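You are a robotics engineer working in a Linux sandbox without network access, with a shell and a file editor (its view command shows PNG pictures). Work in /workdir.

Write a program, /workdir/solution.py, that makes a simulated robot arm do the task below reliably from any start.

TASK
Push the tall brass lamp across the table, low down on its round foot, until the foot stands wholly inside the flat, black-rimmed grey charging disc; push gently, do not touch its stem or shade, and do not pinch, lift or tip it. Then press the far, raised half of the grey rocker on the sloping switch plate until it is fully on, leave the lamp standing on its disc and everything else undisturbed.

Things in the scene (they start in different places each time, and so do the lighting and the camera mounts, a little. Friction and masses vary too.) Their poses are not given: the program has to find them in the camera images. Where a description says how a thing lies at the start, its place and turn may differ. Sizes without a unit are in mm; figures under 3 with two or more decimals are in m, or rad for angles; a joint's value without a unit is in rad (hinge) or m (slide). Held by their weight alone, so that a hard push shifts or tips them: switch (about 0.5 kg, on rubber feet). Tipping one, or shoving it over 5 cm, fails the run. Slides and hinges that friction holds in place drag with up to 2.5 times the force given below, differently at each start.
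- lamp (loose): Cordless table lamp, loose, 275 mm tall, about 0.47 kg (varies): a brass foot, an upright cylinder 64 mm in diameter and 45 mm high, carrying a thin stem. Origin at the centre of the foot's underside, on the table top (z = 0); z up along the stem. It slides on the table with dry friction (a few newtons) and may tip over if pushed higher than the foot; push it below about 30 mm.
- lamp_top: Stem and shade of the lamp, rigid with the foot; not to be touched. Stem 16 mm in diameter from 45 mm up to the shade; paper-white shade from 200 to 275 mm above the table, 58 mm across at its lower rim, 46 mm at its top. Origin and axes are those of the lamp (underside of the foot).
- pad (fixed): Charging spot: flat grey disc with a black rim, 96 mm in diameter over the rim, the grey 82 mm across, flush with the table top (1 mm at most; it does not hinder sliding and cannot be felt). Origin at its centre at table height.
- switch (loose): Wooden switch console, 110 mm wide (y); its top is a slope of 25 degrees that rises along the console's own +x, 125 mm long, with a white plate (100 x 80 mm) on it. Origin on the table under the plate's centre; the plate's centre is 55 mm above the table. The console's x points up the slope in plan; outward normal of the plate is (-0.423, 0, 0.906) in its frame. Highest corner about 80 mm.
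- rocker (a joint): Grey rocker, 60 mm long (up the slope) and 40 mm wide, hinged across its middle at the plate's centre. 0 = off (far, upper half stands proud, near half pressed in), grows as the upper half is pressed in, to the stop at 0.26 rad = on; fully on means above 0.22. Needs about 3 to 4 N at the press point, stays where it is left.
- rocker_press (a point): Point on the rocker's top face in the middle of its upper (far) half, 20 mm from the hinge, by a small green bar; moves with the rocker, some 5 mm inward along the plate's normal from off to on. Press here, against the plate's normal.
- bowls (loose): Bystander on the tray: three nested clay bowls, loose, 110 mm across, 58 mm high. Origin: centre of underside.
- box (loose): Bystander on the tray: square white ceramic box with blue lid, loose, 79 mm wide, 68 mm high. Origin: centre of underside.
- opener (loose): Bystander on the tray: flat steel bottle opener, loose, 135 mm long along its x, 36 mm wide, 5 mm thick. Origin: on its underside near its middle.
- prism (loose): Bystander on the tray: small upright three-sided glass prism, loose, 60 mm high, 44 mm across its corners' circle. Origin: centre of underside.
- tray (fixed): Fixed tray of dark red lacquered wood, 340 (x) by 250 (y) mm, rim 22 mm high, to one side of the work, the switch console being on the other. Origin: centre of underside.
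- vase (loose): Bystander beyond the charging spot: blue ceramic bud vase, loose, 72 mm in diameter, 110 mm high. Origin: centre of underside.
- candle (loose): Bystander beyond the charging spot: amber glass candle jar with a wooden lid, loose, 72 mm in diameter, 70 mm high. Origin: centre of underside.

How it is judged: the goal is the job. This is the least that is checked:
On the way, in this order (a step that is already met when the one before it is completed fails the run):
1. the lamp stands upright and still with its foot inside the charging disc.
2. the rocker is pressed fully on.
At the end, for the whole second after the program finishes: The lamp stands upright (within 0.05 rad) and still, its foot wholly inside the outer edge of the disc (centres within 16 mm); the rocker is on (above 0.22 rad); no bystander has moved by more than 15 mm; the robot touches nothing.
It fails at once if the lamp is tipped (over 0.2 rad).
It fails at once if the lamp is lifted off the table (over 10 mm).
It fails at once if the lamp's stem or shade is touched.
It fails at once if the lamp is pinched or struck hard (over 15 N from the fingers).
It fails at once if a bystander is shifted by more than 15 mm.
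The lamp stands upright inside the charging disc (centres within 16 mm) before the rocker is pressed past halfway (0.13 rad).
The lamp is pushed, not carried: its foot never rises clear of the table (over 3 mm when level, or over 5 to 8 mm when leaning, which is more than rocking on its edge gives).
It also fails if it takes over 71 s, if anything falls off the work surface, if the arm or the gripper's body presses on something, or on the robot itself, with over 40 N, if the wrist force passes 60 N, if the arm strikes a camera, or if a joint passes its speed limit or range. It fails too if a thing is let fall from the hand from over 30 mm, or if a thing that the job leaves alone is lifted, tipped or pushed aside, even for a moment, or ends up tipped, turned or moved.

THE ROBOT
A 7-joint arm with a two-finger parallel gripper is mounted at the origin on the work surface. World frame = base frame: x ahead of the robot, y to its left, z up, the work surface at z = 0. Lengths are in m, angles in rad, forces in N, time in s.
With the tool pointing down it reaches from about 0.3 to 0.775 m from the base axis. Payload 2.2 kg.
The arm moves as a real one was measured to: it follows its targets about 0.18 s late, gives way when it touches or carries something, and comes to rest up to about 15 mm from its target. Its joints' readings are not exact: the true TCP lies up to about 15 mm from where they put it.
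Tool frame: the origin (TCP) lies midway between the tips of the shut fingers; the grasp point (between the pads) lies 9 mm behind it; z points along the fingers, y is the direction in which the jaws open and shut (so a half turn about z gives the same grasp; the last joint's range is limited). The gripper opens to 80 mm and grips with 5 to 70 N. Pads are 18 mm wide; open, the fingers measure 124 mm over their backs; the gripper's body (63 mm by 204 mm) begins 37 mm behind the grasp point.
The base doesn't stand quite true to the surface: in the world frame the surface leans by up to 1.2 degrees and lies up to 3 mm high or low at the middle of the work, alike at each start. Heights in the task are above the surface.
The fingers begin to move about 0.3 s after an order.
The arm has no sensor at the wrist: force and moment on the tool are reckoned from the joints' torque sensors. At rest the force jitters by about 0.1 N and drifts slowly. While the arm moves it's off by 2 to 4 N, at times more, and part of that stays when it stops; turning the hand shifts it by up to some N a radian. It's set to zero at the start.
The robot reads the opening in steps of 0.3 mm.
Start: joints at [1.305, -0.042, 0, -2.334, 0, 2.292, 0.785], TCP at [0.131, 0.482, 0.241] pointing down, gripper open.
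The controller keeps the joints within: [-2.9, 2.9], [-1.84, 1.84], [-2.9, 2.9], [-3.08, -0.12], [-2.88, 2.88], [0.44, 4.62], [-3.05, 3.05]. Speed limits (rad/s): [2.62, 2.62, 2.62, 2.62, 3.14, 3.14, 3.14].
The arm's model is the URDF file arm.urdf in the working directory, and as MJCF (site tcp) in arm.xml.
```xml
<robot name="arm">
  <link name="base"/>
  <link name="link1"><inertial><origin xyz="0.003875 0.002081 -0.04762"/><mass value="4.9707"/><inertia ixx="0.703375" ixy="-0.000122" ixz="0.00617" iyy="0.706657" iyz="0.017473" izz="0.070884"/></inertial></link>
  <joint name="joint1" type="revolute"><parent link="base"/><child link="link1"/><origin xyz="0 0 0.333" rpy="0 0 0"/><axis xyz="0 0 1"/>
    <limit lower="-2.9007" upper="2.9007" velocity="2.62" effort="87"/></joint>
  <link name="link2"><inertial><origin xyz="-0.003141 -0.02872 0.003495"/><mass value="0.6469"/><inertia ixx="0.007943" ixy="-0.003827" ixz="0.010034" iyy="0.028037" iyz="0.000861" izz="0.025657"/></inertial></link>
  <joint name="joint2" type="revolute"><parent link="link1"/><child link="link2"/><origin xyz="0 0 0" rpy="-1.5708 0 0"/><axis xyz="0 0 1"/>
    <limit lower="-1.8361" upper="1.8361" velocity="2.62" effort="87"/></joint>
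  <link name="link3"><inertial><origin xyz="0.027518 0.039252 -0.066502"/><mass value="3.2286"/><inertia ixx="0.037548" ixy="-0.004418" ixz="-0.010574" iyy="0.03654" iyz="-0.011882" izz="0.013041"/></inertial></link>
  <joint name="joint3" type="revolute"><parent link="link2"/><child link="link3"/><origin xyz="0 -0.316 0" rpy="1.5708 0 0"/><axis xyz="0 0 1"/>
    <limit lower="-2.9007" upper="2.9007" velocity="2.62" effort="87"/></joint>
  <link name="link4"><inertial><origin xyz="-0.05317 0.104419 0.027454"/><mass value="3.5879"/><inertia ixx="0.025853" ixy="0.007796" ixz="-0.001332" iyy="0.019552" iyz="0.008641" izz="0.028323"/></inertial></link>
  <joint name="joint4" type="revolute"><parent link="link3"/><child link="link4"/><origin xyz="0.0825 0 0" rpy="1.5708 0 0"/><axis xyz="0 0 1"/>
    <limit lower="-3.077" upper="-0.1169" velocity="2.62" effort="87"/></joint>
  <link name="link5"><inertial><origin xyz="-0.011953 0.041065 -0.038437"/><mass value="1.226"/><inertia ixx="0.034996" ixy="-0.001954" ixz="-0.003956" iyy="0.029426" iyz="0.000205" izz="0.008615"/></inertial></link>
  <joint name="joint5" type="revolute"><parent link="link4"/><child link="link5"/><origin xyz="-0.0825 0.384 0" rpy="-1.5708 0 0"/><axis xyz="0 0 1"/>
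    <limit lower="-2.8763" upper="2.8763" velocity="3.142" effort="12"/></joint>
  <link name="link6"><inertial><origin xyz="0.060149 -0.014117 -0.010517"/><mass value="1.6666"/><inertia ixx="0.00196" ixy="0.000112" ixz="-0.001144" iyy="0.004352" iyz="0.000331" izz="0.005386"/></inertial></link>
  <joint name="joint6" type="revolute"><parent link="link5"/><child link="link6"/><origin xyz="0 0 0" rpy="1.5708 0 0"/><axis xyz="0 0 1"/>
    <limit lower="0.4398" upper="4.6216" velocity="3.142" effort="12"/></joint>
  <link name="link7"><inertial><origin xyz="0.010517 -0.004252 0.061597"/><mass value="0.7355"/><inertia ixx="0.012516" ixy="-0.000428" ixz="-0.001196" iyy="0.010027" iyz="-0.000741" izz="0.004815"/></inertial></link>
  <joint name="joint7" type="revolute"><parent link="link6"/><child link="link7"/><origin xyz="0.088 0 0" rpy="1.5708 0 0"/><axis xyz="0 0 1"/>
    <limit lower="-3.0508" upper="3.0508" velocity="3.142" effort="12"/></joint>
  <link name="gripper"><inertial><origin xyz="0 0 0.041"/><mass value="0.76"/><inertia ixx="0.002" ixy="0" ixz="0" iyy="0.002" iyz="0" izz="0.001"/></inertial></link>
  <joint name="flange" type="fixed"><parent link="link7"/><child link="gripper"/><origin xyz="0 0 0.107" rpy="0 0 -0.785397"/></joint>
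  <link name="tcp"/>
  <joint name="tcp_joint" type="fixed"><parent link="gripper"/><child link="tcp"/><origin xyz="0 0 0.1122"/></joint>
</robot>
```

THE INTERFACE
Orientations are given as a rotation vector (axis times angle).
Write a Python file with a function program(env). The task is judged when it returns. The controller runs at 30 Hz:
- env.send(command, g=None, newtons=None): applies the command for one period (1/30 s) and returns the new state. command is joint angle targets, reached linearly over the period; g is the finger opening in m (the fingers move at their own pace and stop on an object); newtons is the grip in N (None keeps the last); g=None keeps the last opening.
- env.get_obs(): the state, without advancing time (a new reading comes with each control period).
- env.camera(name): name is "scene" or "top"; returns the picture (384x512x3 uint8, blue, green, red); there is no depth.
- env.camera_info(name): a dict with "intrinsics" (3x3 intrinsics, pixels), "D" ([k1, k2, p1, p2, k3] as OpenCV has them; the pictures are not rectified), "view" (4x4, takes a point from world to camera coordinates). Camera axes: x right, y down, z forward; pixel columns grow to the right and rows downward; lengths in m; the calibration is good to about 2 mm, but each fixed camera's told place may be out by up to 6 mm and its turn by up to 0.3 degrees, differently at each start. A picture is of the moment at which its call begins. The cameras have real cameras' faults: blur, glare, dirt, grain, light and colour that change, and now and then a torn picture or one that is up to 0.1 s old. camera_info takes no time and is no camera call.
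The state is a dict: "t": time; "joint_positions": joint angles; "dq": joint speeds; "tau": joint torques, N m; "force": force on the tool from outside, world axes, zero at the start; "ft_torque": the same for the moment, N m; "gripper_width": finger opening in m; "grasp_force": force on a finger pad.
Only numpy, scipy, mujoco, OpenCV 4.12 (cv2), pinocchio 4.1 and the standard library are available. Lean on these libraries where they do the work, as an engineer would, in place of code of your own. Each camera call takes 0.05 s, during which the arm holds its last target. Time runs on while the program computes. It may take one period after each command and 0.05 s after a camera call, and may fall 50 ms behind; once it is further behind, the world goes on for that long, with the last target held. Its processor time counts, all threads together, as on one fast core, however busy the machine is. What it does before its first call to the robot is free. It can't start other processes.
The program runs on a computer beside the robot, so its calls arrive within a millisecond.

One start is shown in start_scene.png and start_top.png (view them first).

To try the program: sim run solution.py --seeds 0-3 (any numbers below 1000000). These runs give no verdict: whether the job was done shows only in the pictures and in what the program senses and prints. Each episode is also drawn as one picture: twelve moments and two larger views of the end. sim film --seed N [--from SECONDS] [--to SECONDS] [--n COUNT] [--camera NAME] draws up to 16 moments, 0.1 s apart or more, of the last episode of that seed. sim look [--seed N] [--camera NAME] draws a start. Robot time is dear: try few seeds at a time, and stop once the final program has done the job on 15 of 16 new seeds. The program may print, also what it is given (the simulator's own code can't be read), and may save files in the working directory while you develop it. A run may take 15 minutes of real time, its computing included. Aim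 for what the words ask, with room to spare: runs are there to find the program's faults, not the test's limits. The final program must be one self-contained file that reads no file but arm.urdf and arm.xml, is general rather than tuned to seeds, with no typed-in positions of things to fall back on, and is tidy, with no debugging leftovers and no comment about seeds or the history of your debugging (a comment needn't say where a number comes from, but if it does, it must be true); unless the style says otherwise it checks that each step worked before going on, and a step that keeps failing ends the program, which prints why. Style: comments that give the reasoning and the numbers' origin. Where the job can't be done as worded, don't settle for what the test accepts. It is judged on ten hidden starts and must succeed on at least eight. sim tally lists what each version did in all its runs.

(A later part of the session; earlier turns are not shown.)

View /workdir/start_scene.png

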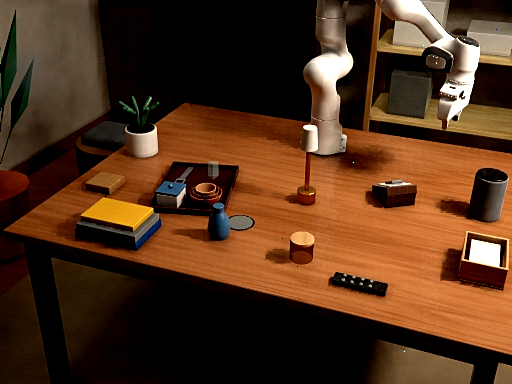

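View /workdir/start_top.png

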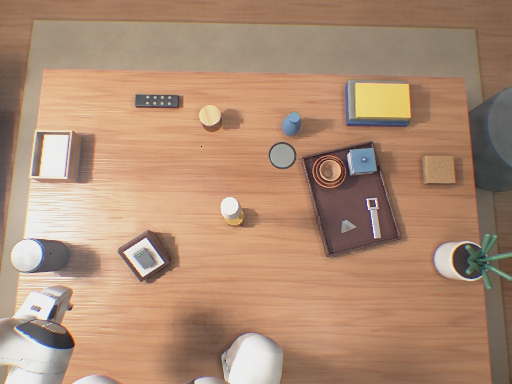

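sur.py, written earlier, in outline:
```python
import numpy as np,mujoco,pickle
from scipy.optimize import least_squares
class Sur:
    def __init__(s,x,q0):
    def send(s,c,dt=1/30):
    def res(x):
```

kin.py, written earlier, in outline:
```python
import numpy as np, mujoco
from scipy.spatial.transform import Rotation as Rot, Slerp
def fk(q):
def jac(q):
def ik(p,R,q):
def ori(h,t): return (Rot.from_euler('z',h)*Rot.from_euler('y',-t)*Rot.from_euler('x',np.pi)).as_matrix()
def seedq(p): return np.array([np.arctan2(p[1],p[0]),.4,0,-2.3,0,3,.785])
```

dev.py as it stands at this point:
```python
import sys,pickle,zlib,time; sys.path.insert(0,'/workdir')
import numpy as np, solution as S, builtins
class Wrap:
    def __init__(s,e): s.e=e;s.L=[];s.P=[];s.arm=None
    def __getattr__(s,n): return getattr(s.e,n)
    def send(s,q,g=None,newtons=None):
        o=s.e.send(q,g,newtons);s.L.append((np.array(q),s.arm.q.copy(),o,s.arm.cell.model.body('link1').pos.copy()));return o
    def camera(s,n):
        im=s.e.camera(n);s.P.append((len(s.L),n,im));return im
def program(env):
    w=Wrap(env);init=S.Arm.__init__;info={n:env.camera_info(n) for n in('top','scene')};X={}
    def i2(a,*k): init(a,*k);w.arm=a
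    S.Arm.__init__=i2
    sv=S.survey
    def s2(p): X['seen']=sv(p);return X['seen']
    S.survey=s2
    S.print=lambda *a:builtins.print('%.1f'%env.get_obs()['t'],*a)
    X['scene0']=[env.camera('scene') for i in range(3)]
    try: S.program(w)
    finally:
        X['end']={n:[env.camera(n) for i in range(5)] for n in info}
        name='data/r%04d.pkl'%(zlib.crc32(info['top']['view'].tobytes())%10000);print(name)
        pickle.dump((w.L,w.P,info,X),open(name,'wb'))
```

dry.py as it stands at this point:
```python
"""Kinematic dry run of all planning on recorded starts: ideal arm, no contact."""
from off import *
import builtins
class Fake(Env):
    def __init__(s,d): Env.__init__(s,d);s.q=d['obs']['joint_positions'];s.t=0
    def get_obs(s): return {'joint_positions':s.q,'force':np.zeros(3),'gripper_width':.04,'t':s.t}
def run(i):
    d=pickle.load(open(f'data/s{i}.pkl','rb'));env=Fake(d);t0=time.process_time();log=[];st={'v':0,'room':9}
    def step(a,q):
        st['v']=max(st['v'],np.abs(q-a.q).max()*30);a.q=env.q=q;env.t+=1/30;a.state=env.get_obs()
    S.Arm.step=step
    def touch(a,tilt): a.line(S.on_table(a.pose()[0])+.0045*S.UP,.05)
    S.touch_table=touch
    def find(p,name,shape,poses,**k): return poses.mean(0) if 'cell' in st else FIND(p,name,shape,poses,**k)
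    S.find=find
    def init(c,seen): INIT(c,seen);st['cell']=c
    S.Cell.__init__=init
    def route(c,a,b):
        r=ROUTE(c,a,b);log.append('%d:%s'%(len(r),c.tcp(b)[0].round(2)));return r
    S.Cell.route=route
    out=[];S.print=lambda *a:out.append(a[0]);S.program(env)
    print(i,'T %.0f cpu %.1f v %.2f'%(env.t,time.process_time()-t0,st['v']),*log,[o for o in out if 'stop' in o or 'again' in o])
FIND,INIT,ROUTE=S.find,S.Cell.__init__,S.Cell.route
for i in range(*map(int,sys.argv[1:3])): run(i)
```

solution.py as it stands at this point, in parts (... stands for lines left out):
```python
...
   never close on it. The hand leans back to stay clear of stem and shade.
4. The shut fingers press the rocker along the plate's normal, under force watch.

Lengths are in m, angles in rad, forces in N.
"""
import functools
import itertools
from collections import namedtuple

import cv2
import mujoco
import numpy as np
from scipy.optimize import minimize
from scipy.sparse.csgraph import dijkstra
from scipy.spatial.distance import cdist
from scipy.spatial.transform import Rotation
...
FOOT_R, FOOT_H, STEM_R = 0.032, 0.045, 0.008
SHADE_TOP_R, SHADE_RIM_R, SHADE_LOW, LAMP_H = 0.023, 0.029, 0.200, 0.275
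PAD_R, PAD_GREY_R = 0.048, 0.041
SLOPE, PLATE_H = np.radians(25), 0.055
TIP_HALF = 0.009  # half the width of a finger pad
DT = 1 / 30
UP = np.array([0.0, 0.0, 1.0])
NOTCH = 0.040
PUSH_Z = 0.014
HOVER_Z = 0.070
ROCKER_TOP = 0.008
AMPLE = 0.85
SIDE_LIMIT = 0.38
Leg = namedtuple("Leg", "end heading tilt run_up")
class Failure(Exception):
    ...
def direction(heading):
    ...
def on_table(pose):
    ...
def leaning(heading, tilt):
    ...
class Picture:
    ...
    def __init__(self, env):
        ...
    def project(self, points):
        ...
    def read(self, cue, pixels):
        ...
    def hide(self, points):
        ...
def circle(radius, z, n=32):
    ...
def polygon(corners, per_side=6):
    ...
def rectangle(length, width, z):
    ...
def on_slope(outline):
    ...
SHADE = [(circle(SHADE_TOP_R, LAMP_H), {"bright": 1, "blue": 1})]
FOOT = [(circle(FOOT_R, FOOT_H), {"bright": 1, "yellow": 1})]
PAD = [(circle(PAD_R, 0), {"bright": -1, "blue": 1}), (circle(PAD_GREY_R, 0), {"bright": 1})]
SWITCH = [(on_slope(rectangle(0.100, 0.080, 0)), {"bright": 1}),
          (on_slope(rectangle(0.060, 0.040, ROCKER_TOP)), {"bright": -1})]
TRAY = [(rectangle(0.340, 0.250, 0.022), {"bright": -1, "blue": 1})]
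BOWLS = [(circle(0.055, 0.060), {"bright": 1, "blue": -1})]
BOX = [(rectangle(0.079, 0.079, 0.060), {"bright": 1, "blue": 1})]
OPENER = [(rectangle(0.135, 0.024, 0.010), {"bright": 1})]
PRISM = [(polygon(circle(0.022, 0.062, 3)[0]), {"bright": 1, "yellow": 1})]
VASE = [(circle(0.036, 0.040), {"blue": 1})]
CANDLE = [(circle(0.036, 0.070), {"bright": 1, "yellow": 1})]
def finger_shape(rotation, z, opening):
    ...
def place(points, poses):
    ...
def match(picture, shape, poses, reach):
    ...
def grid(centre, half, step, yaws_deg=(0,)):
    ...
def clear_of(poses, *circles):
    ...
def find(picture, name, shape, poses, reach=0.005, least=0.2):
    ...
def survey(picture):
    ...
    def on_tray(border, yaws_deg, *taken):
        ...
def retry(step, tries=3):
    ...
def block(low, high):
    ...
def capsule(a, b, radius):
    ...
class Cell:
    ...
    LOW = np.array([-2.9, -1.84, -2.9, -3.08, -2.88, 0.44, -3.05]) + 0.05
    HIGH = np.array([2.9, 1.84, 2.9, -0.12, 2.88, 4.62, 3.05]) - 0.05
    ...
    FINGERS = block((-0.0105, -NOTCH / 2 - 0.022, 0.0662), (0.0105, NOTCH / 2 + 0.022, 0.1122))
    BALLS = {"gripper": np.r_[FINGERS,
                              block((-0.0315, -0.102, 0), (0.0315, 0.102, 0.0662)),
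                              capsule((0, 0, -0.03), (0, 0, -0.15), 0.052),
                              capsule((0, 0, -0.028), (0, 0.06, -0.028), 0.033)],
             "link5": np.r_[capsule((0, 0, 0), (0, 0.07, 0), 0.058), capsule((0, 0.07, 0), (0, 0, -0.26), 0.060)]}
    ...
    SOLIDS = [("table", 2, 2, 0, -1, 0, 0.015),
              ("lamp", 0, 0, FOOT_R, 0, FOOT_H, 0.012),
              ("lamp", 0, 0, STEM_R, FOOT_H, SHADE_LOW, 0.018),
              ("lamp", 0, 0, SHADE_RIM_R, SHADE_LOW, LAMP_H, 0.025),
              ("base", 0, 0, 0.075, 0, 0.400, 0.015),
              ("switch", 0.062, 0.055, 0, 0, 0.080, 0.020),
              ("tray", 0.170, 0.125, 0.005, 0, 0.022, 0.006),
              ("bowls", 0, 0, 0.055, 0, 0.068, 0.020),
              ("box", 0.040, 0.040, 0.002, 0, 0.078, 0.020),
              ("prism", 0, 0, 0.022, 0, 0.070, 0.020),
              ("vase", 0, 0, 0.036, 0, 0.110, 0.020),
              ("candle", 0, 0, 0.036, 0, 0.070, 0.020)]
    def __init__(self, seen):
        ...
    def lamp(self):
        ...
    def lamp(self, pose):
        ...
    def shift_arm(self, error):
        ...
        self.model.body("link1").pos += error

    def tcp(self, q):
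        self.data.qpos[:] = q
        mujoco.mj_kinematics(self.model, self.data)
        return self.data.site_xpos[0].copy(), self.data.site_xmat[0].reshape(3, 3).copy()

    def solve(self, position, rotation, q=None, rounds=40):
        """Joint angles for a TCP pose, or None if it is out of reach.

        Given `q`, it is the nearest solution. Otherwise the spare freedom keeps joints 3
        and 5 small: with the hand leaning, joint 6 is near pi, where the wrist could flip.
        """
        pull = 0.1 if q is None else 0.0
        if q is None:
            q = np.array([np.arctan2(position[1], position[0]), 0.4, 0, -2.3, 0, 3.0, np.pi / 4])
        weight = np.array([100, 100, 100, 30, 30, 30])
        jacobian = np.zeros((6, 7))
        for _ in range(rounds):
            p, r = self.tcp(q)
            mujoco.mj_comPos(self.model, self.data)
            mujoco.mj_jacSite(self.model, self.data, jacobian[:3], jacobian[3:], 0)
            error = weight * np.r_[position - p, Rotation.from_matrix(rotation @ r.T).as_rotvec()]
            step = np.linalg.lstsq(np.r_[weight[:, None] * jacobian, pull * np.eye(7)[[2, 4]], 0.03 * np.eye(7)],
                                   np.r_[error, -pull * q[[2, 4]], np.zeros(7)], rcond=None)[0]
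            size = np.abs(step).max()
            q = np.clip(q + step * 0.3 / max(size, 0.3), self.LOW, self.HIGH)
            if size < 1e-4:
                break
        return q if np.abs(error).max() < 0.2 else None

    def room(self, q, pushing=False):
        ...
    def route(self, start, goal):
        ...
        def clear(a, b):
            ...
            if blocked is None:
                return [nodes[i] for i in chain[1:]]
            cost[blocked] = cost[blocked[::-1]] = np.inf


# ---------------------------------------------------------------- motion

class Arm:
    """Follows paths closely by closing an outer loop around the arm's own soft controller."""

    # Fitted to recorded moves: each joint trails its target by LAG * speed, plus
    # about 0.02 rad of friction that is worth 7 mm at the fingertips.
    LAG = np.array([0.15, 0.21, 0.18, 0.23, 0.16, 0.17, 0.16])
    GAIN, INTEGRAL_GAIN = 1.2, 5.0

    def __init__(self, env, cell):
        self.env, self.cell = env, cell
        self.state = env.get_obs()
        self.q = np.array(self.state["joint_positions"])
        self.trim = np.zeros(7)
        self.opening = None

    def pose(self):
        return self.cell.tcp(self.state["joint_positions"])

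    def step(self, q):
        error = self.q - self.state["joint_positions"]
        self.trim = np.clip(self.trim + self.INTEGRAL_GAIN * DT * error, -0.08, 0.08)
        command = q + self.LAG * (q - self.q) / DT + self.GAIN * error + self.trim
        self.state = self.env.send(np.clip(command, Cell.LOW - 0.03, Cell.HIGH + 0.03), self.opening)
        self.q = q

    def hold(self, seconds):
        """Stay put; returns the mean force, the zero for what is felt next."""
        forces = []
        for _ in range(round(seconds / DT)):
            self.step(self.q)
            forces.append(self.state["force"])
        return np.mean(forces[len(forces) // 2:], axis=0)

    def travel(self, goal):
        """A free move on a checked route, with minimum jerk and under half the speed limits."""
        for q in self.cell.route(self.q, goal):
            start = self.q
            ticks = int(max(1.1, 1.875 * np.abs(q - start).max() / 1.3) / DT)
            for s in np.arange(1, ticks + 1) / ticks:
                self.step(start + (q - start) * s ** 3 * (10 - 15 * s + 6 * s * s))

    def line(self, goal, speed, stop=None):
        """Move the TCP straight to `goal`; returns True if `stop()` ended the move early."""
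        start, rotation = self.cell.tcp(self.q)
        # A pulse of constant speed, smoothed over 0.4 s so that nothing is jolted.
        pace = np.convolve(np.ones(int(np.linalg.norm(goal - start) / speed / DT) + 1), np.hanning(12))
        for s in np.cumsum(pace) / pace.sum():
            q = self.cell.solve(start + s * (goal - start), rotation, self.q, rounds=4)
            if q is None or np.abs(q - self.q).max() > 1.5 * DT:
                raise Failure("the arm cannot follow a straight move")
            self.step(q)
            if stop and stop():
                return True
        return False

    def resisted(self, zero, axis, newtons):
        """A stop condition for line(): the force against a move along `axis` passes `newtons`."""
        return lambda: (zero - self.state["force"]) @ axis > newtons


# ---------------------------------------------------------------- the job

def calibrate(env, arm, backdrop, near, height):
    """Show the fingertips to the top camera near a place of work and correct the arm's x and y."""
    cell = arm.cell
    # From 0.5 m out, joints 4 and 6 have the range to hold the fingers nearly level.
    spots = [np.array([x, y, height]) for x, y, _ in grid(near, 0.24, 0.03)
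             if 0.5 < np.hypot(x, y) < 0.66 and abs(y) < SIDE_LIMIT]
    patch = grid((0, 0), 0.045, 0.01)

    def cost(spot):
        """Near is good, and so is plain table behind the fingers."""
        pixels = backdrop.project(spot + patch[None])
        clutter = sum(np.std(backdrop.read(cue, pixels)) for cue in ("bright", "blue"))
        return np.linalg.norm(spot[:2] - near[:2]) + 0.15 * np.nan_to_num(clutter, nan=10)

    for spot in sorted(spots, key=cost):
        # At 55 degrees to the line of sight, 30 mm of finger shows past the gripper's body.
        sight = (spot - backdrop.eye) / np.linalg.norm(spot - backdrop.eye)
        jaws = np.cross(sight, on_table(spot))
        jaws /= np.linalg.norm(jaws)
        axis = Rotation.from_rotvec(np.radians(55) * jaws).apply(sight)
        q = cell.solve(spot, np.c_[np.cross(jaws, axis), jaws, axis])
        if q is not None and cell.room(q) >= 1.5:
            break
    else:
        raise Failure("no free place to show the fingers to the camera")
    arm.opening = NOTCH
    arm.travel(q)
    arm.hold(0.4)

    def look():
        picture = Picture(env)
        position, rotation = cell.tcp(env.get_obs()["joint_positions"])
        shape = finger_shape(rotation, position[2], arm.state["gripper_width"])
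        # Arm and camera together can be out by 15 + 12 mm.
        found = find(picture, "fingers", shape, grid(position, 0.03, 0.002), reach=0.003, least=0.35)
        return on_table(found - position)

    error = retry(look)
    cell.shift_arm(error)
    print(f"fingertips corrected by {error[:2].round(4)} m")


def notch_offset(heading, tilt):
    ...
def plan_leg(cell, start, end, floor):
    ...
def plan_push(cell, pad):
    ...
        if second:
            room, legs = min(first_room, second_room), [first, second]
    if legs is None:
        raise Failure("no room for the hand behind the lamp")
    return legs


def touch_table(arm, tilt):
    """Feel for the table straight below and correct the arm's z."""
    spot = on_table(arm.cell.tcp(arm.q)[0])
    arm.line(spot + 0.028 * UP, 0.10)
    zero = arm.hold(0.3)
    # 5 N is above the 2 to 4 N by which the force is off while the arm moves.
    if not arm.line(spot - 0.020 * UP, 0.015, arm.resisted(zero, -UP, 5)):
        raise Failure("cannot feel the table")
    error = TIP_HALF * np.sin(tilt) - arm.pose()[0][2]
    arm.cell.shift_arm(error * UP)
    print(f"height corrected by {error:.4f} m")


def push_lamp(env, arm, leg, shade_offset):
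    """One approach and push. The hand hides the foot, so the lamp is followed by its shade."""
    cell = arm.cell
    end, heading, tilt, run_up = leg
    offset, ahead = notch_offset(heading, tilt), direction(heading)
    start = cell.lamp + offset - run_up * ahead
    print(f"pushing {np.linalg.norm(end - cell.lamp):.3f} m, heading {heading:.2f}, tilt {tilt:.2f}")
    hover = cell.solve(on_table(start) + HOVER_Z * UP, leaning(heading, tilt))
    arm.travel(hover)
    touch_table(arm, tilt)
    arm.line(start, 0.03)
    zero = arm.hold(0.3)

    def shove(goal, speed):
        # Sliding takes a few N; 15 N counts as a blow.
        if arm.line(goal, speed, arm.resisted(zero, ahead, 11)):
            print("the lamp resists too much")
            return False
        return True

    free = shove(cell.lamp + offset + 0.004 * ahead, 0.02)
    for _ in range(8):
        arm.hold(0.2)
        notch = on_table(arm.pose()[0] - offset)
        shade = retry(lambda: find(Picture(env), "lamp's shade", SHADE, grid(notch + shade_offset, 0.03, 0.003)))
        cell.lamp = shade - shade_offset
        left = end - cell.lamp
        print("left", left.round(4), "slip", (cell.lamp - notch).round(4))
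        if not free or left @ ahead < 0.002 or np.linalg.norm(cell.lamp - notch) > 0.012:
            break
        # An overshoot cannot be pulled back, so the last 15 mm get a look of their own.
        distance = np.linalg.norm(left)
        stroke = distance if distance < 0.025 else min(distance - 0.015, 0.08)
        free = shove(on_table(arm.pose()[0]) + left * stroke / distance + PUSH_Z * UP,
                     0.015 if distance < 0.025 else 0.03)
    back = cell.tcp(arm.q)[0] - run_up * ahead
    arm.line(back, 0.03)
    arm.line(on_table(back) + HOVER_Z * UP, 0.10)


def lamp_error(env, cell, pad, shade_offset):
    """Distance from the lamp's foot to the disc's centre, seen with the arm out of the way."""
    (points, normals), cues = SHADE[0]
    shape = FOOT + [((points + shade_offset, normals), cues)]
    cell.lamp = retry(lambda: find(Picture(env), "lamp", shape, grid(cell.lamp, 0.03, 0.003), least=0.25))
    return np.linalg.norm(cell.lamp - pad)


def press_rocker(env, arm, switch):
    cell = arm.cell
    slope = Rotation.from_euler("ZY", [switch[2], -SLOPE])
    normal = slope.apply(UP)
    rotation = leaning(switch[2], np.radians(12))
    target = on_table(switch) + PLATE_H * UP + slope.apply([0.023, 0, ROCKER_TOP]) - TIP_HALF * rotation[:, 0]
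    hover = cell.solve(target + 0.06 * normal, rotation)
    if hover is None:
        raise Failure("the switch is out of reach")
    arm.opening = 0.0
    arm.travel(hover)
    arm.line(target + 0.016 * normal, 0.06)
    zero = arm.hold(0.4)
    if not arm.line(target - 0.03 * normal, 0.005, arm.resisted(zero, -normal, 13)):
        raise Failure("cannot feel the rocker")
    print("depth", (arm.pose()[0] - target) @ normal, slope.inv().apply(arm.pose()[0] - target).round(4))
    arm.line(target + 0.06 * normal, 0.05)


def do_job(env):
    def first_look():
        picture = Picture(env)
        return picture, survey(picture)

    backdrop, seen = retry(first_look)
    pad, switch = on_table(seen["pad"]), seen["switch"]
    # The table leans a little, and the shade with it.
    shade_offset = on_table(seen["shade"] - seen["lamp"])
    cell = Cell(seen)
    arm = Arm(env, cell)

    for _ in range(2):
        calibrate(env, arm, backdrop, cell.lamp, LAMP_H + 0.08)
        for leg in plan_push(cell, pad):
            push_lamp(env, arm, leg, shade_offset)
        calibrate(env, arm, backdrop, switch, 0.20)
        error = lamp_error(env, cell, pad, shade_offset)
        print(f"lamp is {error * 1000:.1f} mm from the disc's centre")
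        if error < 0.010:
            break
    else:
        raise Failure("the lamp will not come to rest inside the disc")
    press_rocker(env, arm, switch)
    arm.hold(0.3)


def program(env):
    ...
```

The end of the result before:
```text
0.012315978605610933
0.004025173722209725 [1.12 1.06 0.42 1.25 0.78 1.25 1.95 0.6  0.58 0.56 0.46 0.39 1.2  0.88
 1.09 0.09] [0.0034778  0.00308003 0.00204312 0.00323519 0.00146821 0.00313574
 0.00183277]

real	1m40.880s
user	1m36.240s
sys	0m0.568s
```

```bash
cd /workdir; cat > tune.py <<'E'
from sur import *;from kin import fk;from multiprocessing import Pool
X=np.load('sur.npy');L,*_=pickle.load(open('data/r2181.pkl','rb'));Q=np.array([l[1] for l in L]);T=np.array([l[2]['t'] for l in L])
PR=np.array([fk(q)[0] for q in Q])
def run(p,dx=0):
    N,lag,kp,ki,fr,acc=p;s=Sur(X+dx,Q[0]);m=Q[0];trim=np.zeros(7);P=[];v0=0
    for i in range(len(Q)):
        e=Q[max(i-1-N,0)]-m;trim=np.clip(trim+ki/30*e,-.08,.08);v=(Q[i]-Q[max(i-1,0)])*30
        m=s.send(Q[i]+lag*v+acc*(v-v0)*30+kp*e+trim+fr*np.tanh(v/.02));v0=v;P.append(fk(m)[0])
    E=np.array(P)-PR[np.maximum(np.arange(len(Q))-N,0)];n=np.linalg.norm(E,axis=1)*1e3
    w=lambda a,b:(T>a)&(T<b)
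    return p,'fast %.1f  desc %.1f  push max %.1f z %.1f rms %.1f  back %.1f press %.1f  settle %.1f'%(n[w(0,8.3)].max(),n[w(8.5,10.7)].max(),n[w(12.3,24.8)].max(),np.abs(E[w(12.3,24.8),2]).max()*1e3,n[w(12.3,24.8)].mean(),n[w(25,26.7)].max(),n[w(31.5,35.7)].max(),n[w(28.55,28.8)].max())
if __name__=='__main__':
    ps=[(0,.18,1.2,5,0,0)]+[(N,lag,kp,ki,fr,0) for N,lag in((2,.11),(3,.08),(4,.045),(5,0)) for kp,ki in((0,1.5),(0,3),(.4,2.5),(.8,3)) for fr in(0,.012)]
    for r in Pool(4).map(run,ps): print(*r)
E
time OMP_NUM_THREADS=1 python3 tune.py
```

```text
(0, 0.18, 1.2, 5, 0, 0) fast 37.4  desc 25.5  push max 4.3 z 3.9 rms 1.9  back 11.7 press 375.2  settle 24.4
(2, 0.11, 0, 1.5, 0, 0) fast 23.3  desc 9.5  push max 5.5 z 3.7 rms 1.5  back 10.5 press 14.4  settle 3.9
(2, 0.11, 0, 1.5, 0.012, 0) fast 22.8  desc 9.9  push max 3.2 z 2.4 rms 1.5  back 10.6 press 9.8  settle 12.0
(2, 0.11, 0, 3, 0, 0) fast 26.5  desc 14.4  push max 6.6 z 3.2 rms 1.3  back 8.9 press 12.2  settle 8.8
(2, 0.11, 0, 3, 0.012, 0) fast 26.5  desc 18.2  push max 4.7 z 2.5 rms 1.5  back 9.2 press 8.9  settle 19.6
(2, 0.11, 0.4, 2.5, 0, 0) fast 20.7  desc 10.4  push max 4.4 z 2.8 rms 1.1  back 8.1 press 11.9  settle 1.9
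(2, 0.11, 0.4, 2.5, 0.012, 0) fast 19.9  desc 11.8  push max 3.9 z 1.6 rms 1.3  back 9.3 press 8.4  settle 10.4
(2, 0.11, 0.8, 3, 0, 0) fast 19.5  desc 12.5  push max 4.3 z 1.9 rms 1.2  back 7.6 press 10.9  settle 2.2
(2, 0.11, 0.8, 3, 0.012, 0) fast 17.6  desc 13.5  push max 4.4 z 2.7 rms 1.2  back 8.0 press 8.2  settle 9.6
(3, 0.08, 0, 1.5, 0, 0) fast 20.4  desc 9.0  push max 5.6 z 4.0 rms 1.4  back 10.6 press 14.4  settle 3.4
(3, 0.08, 0, 1.5, 0.012, 0) fast 20.7  desc 10.3  push max 3.5 z 2.6 rms 1.5  back 9.0 press 9.9  settle 9.7
(3, 0.08, 0, 3, 0, 0) fast 19.8  desc 13.8  push max 6.7 z 3.2 rms 1.2  back 9.0 press 12.6  settle 5.8
(3, 0.08, 0, 3, 0.012, 0) fast 24.0  desc 16.5  push max 4.1 z 3.0 rms 1.5  back 7.4 press 8.7  settle 15.3
(3, 0.08, 0.4, 2.5, 0, 0) fast 16.9  desc 10.1  push max 4.5 z 2.7 rms 1.0  back 8.1 press 12.0  settle 2.1
(3, 0.08, 0.4, 2.5, 0.012, 0) fast 16.1  desc 10.7  push max 3.4 z 1.9 rms 1.2  back 7.7 press 8.6  settle 7.8
(3, 0.08, 0.8, 3, 0, 0) fast 15.7  desc 10.8  push max 4.1 z 2.3 rms 0.9  back 6.9 press 10.8  settle 1.1
(3, 0.08, 0.8, 3, 0.012, 0) fast 13.7  desc 12.0  push max 3.7 z 2.2 rms 1.1  back 6.6 press 8.4  settle 5.9
(4, 0.045, 0, 1.5, 0, 0) fast 20.0  desc 9.2  push max 5.9 z 4.3 rms 1.5  back 10.6 press 14.9  settle 2.9
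(4, 0.045, 0, 1.5, 0.012, 0) fast 19.5  desc 10.4  push max 4.2 z 2.9 rms 1.5  back 8.0 press 10.4  settle 7.2
(4, 0.045, 0, 3, 0, 0) fast 18.8  desc 13.6  push max 6.8 z 3.3 rms 1.1  back 9.1 press 12.9  settle 4.8
(4, 0.045, 0, 3, 0.012, 0) fast 21.8  desc 15.5  push max 3.9 z 3.1 rms 1.5  back 6.1 press 8.6  settle 12.0
(4, 0.045, 0.4, 2.5, 0, 0) fast 16.1  desc 9.7  push max 4.5 z 2.7 rms 1.1  back 8.2 press 12.3  settle 1.6
(4, 0.045, 0.4, 2.5, 0.012, 0) fast 14.8  desc 9.9  push max 3.1 z 2.2 rms 1.1  back 6.6 press 9.0  settle 6.1
(4, 0.045, 0.8, 3, 0, 0) fast 13.9  desc 9.9  push max 4.1 z 2.6 rms 0.9  back 6.9 press 11.0  settle 1.9
(4, 0.045, 0.8, 3, 0.012, 0) fast 12.7  desc 11.1  push max 2.9 z 1.8 rms 0.9  back 6.1 press 8.7  settle 5.0
(5, 0, 0, 1.5, 0, 0) fast 21.7  desc 11.9  push max 6.4 z 4.6 rms 1.4  back 10.8 press 15.9  settle 5.6
(5, 0, 0, 1.5, 0.012, 0) fast 19.7  desc 11.9  push max 4.8 z 3.6 rms 1.5  back 8.0 press 11.4  settle 4.1
(5, 0, 0, 3, 0, 0) fast 19.8  desc 15.3  push max 7.0 z 3.3 rms 1.3  back 9.2 press 13.5  settle 3.1
(5, 0, 0, 3, 0.012, 0) fast 20.7  desc 16.2  push max 4.2 z 3.3 rms 1.6  back 6.4 press 9.2  settle 7.9
(5, 0, 0.4, 2.5, 0, 0) fast 17.1  desc 10.6  push max 4.7 z 2.6 rms 1.0  back 8.3 press 13.0  settle 2.7
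(5, 0, 0.4, 2.5, 0.012, 0) fast 14.9  desc 10.5  push max 3.1 z 2.5 rms 1.2  back 6.5 press 9.6  settle 4.4
(5, 0, 0.8, 3, 0, 0) fast 14.8  desc 10.6  push max 4.2 z 2.3 rms 0.9  back 7.0 press 11.7  settle 4.0
(5, 0, 0.8, 3, 0.012, 0) fast 12.8  desc 11.7  push max 2.6 z 2.2 rms 0.8  back 6.4 press 9.0  settle 3.8

real	0m9.643s
user	0m24.555s
sys	0m0.690s
```

```bash
cd /workdir; python3 - <<'E'
s=open('solution.py').read()
a=s.index('class Arm:'); b=s.index('# ---------------------------------------------------------------- the job')
s=s[:a]+'''class Arm:
    """Follows paths closely by closing an outer loop round the arm's own soft controller.

    Left alone, friction keeps each joint about 0.02 rad, or 7 mm at the fingertips, from its
    target. The loop asks the arm to be where the path was DELAY periods ago: trying to beat
    the arm's lag makes it ring. The gains were tuned on a model fitted to recorded moves.
    """

    DELAY = 4
    GAIN, INTEGRAL_GAIN = 0.7, 2.5
    PER_SPEED, PER_ACCELERATION, FRICTION = 0.045, 0.0, 0.008

    def __init__(self, env, cell):
        self.env, self.cell = env, cell
        self.state = env.get_obs()
        self.q = np.array(self.state["joint_positions"])
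        self.path = deque([self.q] * (self.DELAY + 1), maxlen=self.DELAY + 1)
        self.trim = np.zeros(7)
        self.opening = NOTCH

    def position(self):
        return self.cell.tcp(self.state["joint_positions"])[0]

    def step(self, q):
        error = self.path[0] - self.state["joint_positions"]
        self.trim = np.clip(self.trim + self.INTEGRAL_GAIN * DT * error, -0.08, 0.08)
        speed = (q - self.q) / DT
        acceleration = (q - 2 * self.q + self.path[-2]) / DT ** 2
        command = (q + self.PER_SPEED * speed + self.PER_ACCELERATION * acceleration
                   + self.FRICTION * np.tanh(speed / 0.02) + self.GAIN * error + self.trim)
        self.state = self.env.send(np.clip(command, Cell.LOW - 0.03, Cell.HIGH + 0.03), self.opening)
        self.q = q
        self.path.append(q)

    def settle(self):
        """Wait until the TCP has kept within 0.3 mm for 0.2 s; returns the force then felt, as a zero."""
        positions, forces = deque(maxlen=6), deque(maxlen=6)
        for tick in range(60):
            self.step(self.q)
            positions.append(self.position())
            forces.append(self.state["force"])
            if tick >= 8 and np.ptp(positions, axis=0).max() < 0.0003:
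                break
        return np.mean(forces, axis=0)

    def travel(self, goal):
        """A free move on a checked route: minimum jerk, at most 1.3 rad/s and 1.8 rad/s^2."""
        for q in self.cell.route(self.q, goal):
            start, span = self.q, np.abs(q - self.q).max()
            ticks = int(max(1.875 * span / 1.3, np.sqrt(5.77 * span / 1.8)) / DT) + 1
            for s in np.arange(1, ticks + 1) / ticks:
                self.step(start + (q - start) * s ** 3 * (10 - 15 * s + 6 * s * s))
        self.settle()

    def line(self, goal, speed, stop=None):
        """Move the TCP straight to `goal`; returns True if `stop()` ended the move early."""
        start, rotation = self.cell.tcp(self.q)
        # A pulse of constant speed, smoothed over 0.6 s so that nothing is jolted.
        pace = np.convolve(np.ones(int(np.linalg.norm(goal - start) / speed / DT) + 1), np.hanning(18))
        for s in np.cumsum(pace) / pace.sum():
            q = self.cell.solve(start + s * (goal - start), rotation, self.q)
            if q is None or np.abs(q - self.q).max() > 1.5 * DT:
                raise Failure("the arm cannot follow a straight move")
            self.step(q)
            if stop and stop():
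                return True
        return False

    def feels(self, zero, axis, newtons):
        """A stop condition for line(): the fingers meet `newtons` when moving along `axis`.

        The two pads share the load and read it cleanly. The force reckoned from the joints
        is off by up to 4 N in motion, so it only serves as a guard with that much allowance.
        """
        return lambda: (2 * self.state["grasp_force"] > newtons
                        or (zero - self.state["force"]) @ axis > newtons + 4)


'''+s[b:]
s=s.replace('import namedtuple','import deque, namedtuple').replace('def solve(self, position, rotation, q=None, rounds=40)','def solve(self, position, rotation, q=None)').replace('range(rounds)','range(40)')
s=s.replace('''    arm.travel(q)
    arm.hold(0.4)

    def look():
        picture = Picture(env)
        position, rotation = cell.tcp(env.get_obs()["joint_positions"])
''','''    arm.travel(q)

    def look():
        picture = Picture(env)
        before, arm.state = arm.position(), env.get_obs()
        position, rotation = cell.tcp(arm.state["joint_positions"])
        if np.linalg.norm(position - before) > 0.001:
            raise Failure("the hand moved during the picture")
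''')
a=s.index('def touch_table'); b=s.index('def lamp_error')
s=s[:a]+'''def touch_table(arm, tilt):
    """Feel for the table straight below and correct the arm's z."""
    spot = on_table(arm.cell.tcp(arm.q)[0])
    arm.line(spot + 0.032 * UP, 0.05)
    if not arm.line(spot - 0.020 * UP, 0.015, arm.feels(arm.settle(), -UP, 1.5)):
        raise Failure("cannot feel the table")
    error = TIP_HALF * np.sin(tilt) - arm.position()[2]
    arm.cell.shift_arm(error * UP)
    print(f"height corrected by {error:.4f} m")


def push_lamp(env, arm, leg, shade_offset):
    """One approach and push. The hand hides part of the foot, so the lamp is followed by its shade."""
    cell = arm.cell
    end, heading, tilt, run_up = leg
    offset, ahead = notch_offset(heading, tilt), direction(heading)
    start = cell.lamp + offset - run_up * ahead
    print(f"pushing {np.linalg.norm(end - cell.lamp):.3f} m, heading {heading:.2f}, tilt {tilt:.2f}")
    hover = cell.solve(on_table(start) + HOVER_Z * UP, leaning(heading, tilt))
    arm.travel(hover)
    touch_table(arm, tilt)
    arm.line(start, 0.03)
    # Sliding takes a few N; 15 N counts as a blow.
    jammed = arm.feels(arm.settle(), ahead, 9)
    goal, speed = cell.lamp + offset + 0.005 * ahead, 0.02
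    for _ in range(8):
        if arm.line(goal, speed, jammed):
            print("the lamp resists too much")
            break
        arm.settle()
        notch = on_table(arm.position() - offset)
        shade = retry(lambda: find(Picture(env), "lamp's shade", SHADE, grid(notch + shade_offset, 0.03, 0.003)))
        cell.lamp = shade - shade_offset
        left = end - cell.lamp
        print("left", left.round(4), "slip", (cell.lamp - notch).round(4))
        if left @ ahead < 0.003 or np.linalg.norm(cell.lamp - notch) > 0.012:
            break
        # An overshoot cannot be pulled back, so the last 15 mm get a look of their own.
        distance = np.linalg.norm(left)
        stroke, speed = (distance, 0.015) if distance < 0.025 else (min(distance - 0.015, 0.12), 0.035)
        goal = notch + offset + left * stroke / distance
    back = cell.tcp(arm.q)[0] - run_up * ahead
    arm.line(back, 0.03)
    arm.line(on_table(back) + HOVER_Z * UP, 0.06)


'''+s[b:]
a=s.index('    hover = cell.solve(target + 0.06'); b=s.index('def do_job')
s=s[:a]+'''    hover = cell.solve(target + 0.055 * normal, rotation)
    if hover is None:
        raise Failure("the switch is out of reach")
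    arm.opening = 0.0
    arm.travel(hover)
    arm.line(target + 0.024 * normal, 0.04)
    zero = arm.settle()
    touched = arm.line(target - 0.025 * normal, 0.010, arm.feels(zero, -normal, 0.5))
    first = arm.position()
    stopped = touched and arm.line(first - 0.020 * normal, 0.005, arm.feels(zero, -normal, 12))
    sunk = (first - arm.position()) @ normal
    print("sunk", sunk, stopped, slope.inv().apply(first - target).round(4), slope.inv().apply(arm.position() - target).round(4))
    arm.line(target + 0.010 * normal, 0.015)
    arm.line(target + 0.055 * normal, 0.04)
    arm.settle()


'''+s[b:]
s=s.replace('    arm.hold(0.3)\n','').replace("    arm.opening = NOTCH\n    arm.travel(q)","    arm.opening = NOTCH\n    arm.travel(q)")
open('solution.py','w').write(s)
s=open('dry.py').read()
s=s.replace("'gripper_width':.04,","'gripper_width':.04,'grasp_force':0,").replace("a.line(S.on_table(a.pose()[0])+.0045*S.UP,.05)","p=S.on_table(a.position());a.line(p+.032*S.UP,.05);a.settle();a.line(p+.0045*S.UP,.015)").replace("a.q=env.q=q;","a.q=env.q=q;Q.append(q);").replace("log=[];","log=[];Q=[];").replace("    print(i,'T","    np.save(f'data/ref{i}.npy',Q)\n    print(i,'T")
open('dry.py','w').write(s)
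E
OMP_NUM_THREADS=1 python3 dry.py 0 3;OMP_NUM_THREADS=1 python3 dry.py 12 13
cat > tune.py <<'E'
from sur import *;from kin import fk;from multiprocessing import Pool
X=np.load('sur.npy');QS=[np.load(f'data/ref{i}.npy') for i in(0,12)]
def run(p):
  N,lag,kp,ki,fr,acc,pert=p;F=[];Sl=[];Z=[]
  dx=np.zeros(16)
  if pert: dx[6]=.4;dx[[1,4,5]]=-.15
  for Q in QS:
    PR=np.array([fk(q)[0] for q in Q]);s=Sur(X+dx,Q[0]);m=Q[0];trim=np.zeros(7);P=[];v0=0
    for i in range(len(Q)):
        e=Q[max(i-1-N,0)]-m;trim=np.clip(trim+ki/30*e,-.08,.08);v=(Q[i]-Q[max(i-1,0)])*30
        m=s.send(Q[i]+lag*v+acc*(v-v0)*30+kp*e+trim+fr*np.tanh(v/.02));v0=v;P.append(fk(m)[0])
    PD=PR[np.maximum(np.arange(len(Q))-N,0)];E=(np.array(P)-PD)*1e3;n=np.linalg.norm(E,axis=1)
    F+=list(n[PD[:,2]>.075]);Sl+=list(n[PD[:,2]<=.075]);Z+=list(np.abs(E[np.abs(PD[:,2]-.014)<1e-4,2]))
  return p,'high max %.1f mean %.1f | low max %.1f mean %.1f | z max %.1f mean %.2f'%(max(F),np.mean(F),max(Sl),np.mean(Sl),max(Z),np.mean(Z))
if __name__=='__main__':
    ps=[(N,lag,kp,ki,fr,acc,pe) for N,lag in((4,.045),(4,.03),(5,.01)) for kp,ki,fr in((.7,2.5,.008),(.7,2.5,.014),(1,3,.012)) for acc in(0,.005) for pe in(0,1)]
    for r in Pool(4).map(run,ps): print(*r)
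E
time OMP_NUM_THREADS=1 python3 tune.py
```

```text
0 T 45 cpu 4.3 v 1.28 2:[ 0.5  -0.03  0.35] 3:[0.42 0.05 0.07] 1:[ 0.55 -0.26  0.2 ] 1:[ 0.44 -0.26  0.12] []
1 T 43 cpu 4.2 v 1.29 2:[0.62 0.02 0.36] 2:[0.53 0.13 0.07] 2:[ 0.51 -0.36  0.2 ] 1:[ 0.5  -0.27  0.12] []
2 T 43 cpu 3.9 v 1.29 1:[ 0.58 -0.04  0.35] 2:[ 0.49 -0.1   0.07] 2:[0.59 0.3  0.2 ] 1:[0.48 0.39 0.12] []
12 T 66 cpu 6.9 v 1.30 2:[0.63 0.04 0.36] 2:[0.51 0.15 0.07] 2:[0.63 0.14 0.07] 2:[ 0.56 -0.16  0.2 ] 2:[ 0.58 -0.34  0.12] []
(4, 0.045, 0.7, 2.5, 0.008, 0, 0) high max 12.7 mean 3.4 | low max 10.3 mean 1.5 | z max 4.3 mean 0.77
(4, 0.045, 0.7, 2.5, 0.008, 0, 1) high max 17.5 mean 4.1 | low max 11.6 mean 1.9 | z max 4.4 mean 0.71
(4, 0.045, 0.7, 2.5, 0.008, 0.005, 0) high max 10.9 mean 3.2 | low max 9.5 mean 1.5 | z max 4.6 mean 0.79
(4, 0.045, 0.7, 2.5, 0.008, 0.005, 1) high max 15.0 mean 3.6 | low max 10.3 mean 1.7 | z max 4.8 mean 0.75
(4, 0.045, 0.7, 2.5, 0.014, 0, 0) high max 11.4 mean 3.6 | low max 9.8 mean 1.8 | z max 3.7 mean 0.88
(4, 0.045, 0.7, 2.5, 0.014, 0, 1) high max 16.3 mean 4.2 | low max 11.8 mean 2.2 | z max 3.5 mean 0.78
(4, 0.045, 0.7, 2.5, 0.014, 0.005, 0) high max 10.4 mean 3.4 | low max 10.1 mean 1.8 | z max 3.8 mean 0.94
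(4, 0.045, 0.7, 2.5, 0.014, 0.005, 1) high max 13.9 mean 3.8 | low max 9.9 mean 2.1 | z max 4.7 mean 0.83
(4, 0.045, 1, 3, 0.012, 0, 0) high max 10.8 mean 3.0 | low max 8.6 mean 1.6 | z max 2.7 mean 0.65
(4, 0.045, 1, 3, 0.012, 0, 1) high max 16.1 mean 4.6 | low max 12.6 mean 2.5 | z max 3.4 mean 0.79
(4, 0.045, 1, 3, 0.012, 0.005, 0) high max 9.1 mean 2.9 | low max 8.1 mean 1.6 | z max 3.1 mean 0.70
(4, 0.045, 1, 3, 0.012, 0.005, 1) high max 13.1 mean 4.0 | low max 11.0 mean 2.2 | z max 3.1 mean 0.75
(4, 0.03, 0.7, 2.5, 0.008, 0, 0) high max 14.5 mean 3.6 | low max 10.5 mean 1.6 | z max 4.3 mean 0.76
(4, 0.03, 0.7, 2.5, 0.008, 0, 1) high max 19.2 mean 4.6 | low max 12.5 mean 2.0 | z max 4.4 mean 0.70
(4, 0.03, 0.7, 2.5, 0.008, 0.005, 0) high max 12.7 mean 3.4 | low max 9.6 mean 1.6 | z max 4.5 mean 0.79
(4, 0.03, 0.7, 2.5, 0.008, 0.005, 1) high max 16.7 mean 4.1 | low max 11.0 mean 1.8 | z max 4.9 mean 0.72
(4, 0.03, 0.7, 2.5, 0.014, 0, 0) high max 13.4 mean 3.8 | low max 10.2 mean 1.9 | z max 3.8 mean 0.88
(4, 0.03, 0.7, 2.5, 0.014, 0, 1) high max 18.0 mean 4.5 | low max 13.1 mean 2.2 | z max 3.0 mean 0.74
(4, 0.03, 0.7, 2.5, 0.014, 0.005, 0) high max 11.6 mean 3.5 | low max 9.2 mean 1.9 | z max 3.9 mean 0.93
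(4, 0.03, 0.7, 2.5, 0.014, 0.005, 1) high max 15.7 mean 4.1 | low max 11.1 mean 2.1 | z max 4.0 mean 0.79
(4, 0.03, 1, 3, 0.012, 0, 0) high max 12.4 mean 3.1 | low max 9.0 mean 1.7 | z max 2.5 mean 0.64
(4, 0.03, 1, 3, 0.012, 0, 1) high max 16.2 mean 4.8 | low max 13.2 mean 2.5 | z max 3.5 mean 0.73
(4, 0.03, 1, 3, 0.012, 0.005, 0) high max 10.7 mean 3.0 | low max 8.0 mean 1.6 | z max 3.2 mean 0.68
(4, 0.03, 1, 3, 0.012, 0.005, 1) high max 15.0 mean 4.4 | low max 12.9 mean 2.5 | z max 3.1 mean 0.82
(5, 0.01, 0.7, 2.5, 0.008, 0, 0) high max 12.5 mean 3.3 | low max 9.9 mean 1.5 | z max 4.5 mean 0.78
(5, 0.01, 0.7, 2.5, 0.008, 0, 1) high max 16.9 mean 4.0 | low max 11.0 mean 1.8 | z max 4.9 mean 0.76
(5, 0.01, 0.7, 2.5, 0.008, 0.005, 0) high max 10.7 mean 3.2 | low max 9.3 mean 1.6 | z max 4.7 mean 0.81
(5, 0.01, 0.7, 2.5, 0.008, 0.005, 1) high max 14.3 mean 3.7 | low max 9.9 mean 1.7 | z max 5.2 mean 0.79
(5, 0.01, 0.7, 2.5, 0.014, 0, 0) high max 11.2 mean 3.6 | low max 9.4 mean 1.9 | z max 4.6 mean 0.96
(5, 0.01, 0.7, 2.5, 0.014, 0, 1) high max 15.7 mean 4.1 | low max 10.6 mean 2.1 | z max 4.3 mean 0.82
(5, 0.01, 0.7, 2.5, 0.014, 0.005, 0) high max 10.1 mean 3.5 | low max 11.1 mean 1.9 | z max 4.5 mean 0.98
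(5, 0.01, 0.7, 2.5, 0.014, 0.005, 1) high max 13.4 mean 3.8 | low max 10.2 mean 2.0 | z max 3.9 mean 0.91
(5, 0.01, 1, 3, 0.012, 0, 0) high max 10.8 mean 3.0 | low max 8.5 mean 1.6 | z max 3.3 mean 0.72
(5, 0.01, 1, 3, 0.012, 0, 1) high max 16.5 mean 4.3 | low max 14.6 mean 2.3 | z max 3.0 mean 0.77
(5, 0.01, 1, 3, 0.012, 0.005, 0) high max 9.0 mean 2.9 | low max 8.1 mean 1.7 | z max 3.1 mean 0.75
(5, 0.01, 1, 3, 0.012, 0.005, 1) high max 13.3 mean 4.0 | low max 10.8 mean 2.3 | z max 2.9 mean 0.77

real	0m25.008s
user	1m20.952s
sys	0m0.418s
```

```bash
cd /workdir; python3 - <<'E'
s=open('solution.py').read()
s=s.replace("GAIN, INTEGRAL_GAIN = 0.7, 2.5","GAIN, INTEGRAL_GAIN = 0.8, 2.5").replace("= 0.045, 0.0, 0.008","= 0.045, 0.005, 0.010")
a=s.index('def push_lamp'); b=s.index('def lamp_error')
s=s[:a]+'''def slide_lamp(env, arm, leg, shade_offset, approach):
    """Seat the foot in the notch and push it to the leg's end, looking between strokes.

    The last `approach` of the way is a slow stroke of its own. The hand hides part of the
    foot, so the lamp is followed by its shade.
    """
    cell = arm.cell
    offset, ahead = notch_offset(leg.heading, leg.tilt), direction(leg.heading)
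    # Sliding takes a few N; 15 N counts as a blow.
    jammed = arm.feels(arm.settle(), ahead, 9)
    goal, speed = cell.lamp + offset + 0.005 * ahead, 0.025
    for _ in range(8):
        if arm.line(goal, speed, jammed):
            print("the lamp resists too much")
            return
        arm.settle()
        notch = on_table(arm.position() - offset)
        shade = retry(lambda: find(Picture(env), "lamp's shade", SHADE, grid(notch + shade_offset, 0.03, 0.003)))
        cell.lamp = shade - shade_offset
        left = leg.end - cell.lamp
        print("left", left.round(4), "slip", (cell.lamp - notch).round(4))
        if np.linalg.norm(cell.lamp - notch) > 0.012:
            print("the lamp is not in the notch")
            return
        if left @ ahead < 0.004:
            return
        distance = np.linalg.norm(left)
        stroke, speed = (distance, 0.02) if distance < approach + 0.01 else (min(distance - approach, 0.12), 0.04)
        goal = notch + offset + left * stroke / distance


def push_lamp(env, arm, pad, shade_offset):
    cell = arm.cell
    legs = plan_push(cell, pad)
    for leg in legs:
        print(f"pushing {np.linalg.norm(leg.end - cell.lamp):.3f} m on heading {leg.heading:.2f} rad")
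        run_up = leg.run_up * direction(leg.heading)
        start = cell.lamp + notch_offset(leg.heading, leg.tilt) - run_up
        arm.travel(cell.solve(on_table(start) + HOVER_Z * UP, leaning(leg.heading, leg.tilt)))
        if leg is legs[0]:
            touch_table(arm, leg.tilt)
        arm.line(start, 0.04)
        # An overshoot of the disc cannot be pulled back, so it is approached with care.
        slide_lamp(env, arm, leg, shade_offset, approach=0.015 if leg is legs[-1] else 0)
        back = cell.tcp(arm.q)[0] - run_up
        arm.line(back, 0.04)
        arm.line(on_table(back) + HOVER_Z * UP, 0.06)


'''+s[b:]
s=s.replace("        for leg in plan_push(cell, pad):\n            push_lamp(env, arm, leg, shade_offset)\n","        push_lamp(env, arm, pad, shade_offset)\n")
open('solution.py','w').write(s)
E
sim run dev.py --seeds 0; sim run dev.py --seeds 12
```

```text
seed 0: ran (46.27 s, 0.45 s of it while the program computed)
  peaks (forces smoothed over 0.04 s; joint_speed as a share of its limit): {'wrist_N': 13.48, 'joint_speed': 0.4}
  printed:
    5.6 fingertips corrected by [-0.0012  0.0014] m
    5.6 pushing 0.194 m on heading 0.12 rad
    14.6 height corrected by -0.0033 m
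    18.4 left [0.1915 0.024  0.    ] slip [-0.0012 -0.0002  0.    ]
    22.5 left [0.0726 0.0091 0.    ] slip [-0.0019 -0.0003  0.    ]
    25.1 left [0.015 0.003 0.   ] slip [-0.0027 -0.0017  0.    ]
    27.0 left [ 0.0007 -0.0004  0.    ] slip [-0.0033 -0.0014  0.    ]
    32.6 fingertips corrected by [0.0003 0.0021] m
    32.9 lamp is 0.9 mm from the disc's centre
    41.1 sunk 0.0063724026849516615 True [0.0002 0.0003 0.0095] [0.0027 0.0002 0.0031]
    data/r2181.pkl
seed 0 drawn, picture: /workdir/pics/film_26_0.png
1 run
seed 12: ran (65.31 s, 0.91 s of it while the program computed)
  peaks (forces smoothed over 0.04 s; joint_speed as a share of its limit): {'wrist_N': 13.26, 'joint_speed': 0.43}
  printed:
    4.9 fingertips corrected by [-0.0064  0.0016] m
    5.2 pushing 0.070 m on heading -0.30 rad
    13.6 height corrected by -0.0025 m
    17.9 left [ 0.0567 -0.0306  0.    ] slip [ 0.0007 -0.0018  0.    ]
    20.6 left [0.002  0.0014 0.    ] slip [-0.0023 -0.0017  0.    ]
    23.3 pushing 0.145 m on heading -1.52 rad
    33.1 left [ 0.0092 -0.1428  0.    ] slip [-0.0019  0.0001  0.    ]
    37.2 left [ 0.0032 -0.029   0.    ] slip [-0.0038  0.0033  0.    ]
    38.6 left [ 0.002  -0.0149  0.    ] slip [-0.0038  0.002   0.    ]
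    40.4 left [ 0.001  -0.0044  0.    ] slip [-0.0039  0.0046  0.    ]
    41.7 left [-0.      0.0009  0.    ] slip [-0.0036  0.0044  0.    ]
    49.7 fingertips corrected by [0.0015 0.0023] m
    49.9 lamp is 1.8 mm from the disc's centre
    60.0 sunk 0.0057718681427263805 True [-0.      0.0002  0.0095] [0.0029 0.0001 0.0037]
    data/r4939.pkl
seed 12 drawn, picture: /workdir/pics/film_27_12.png
1 run
```

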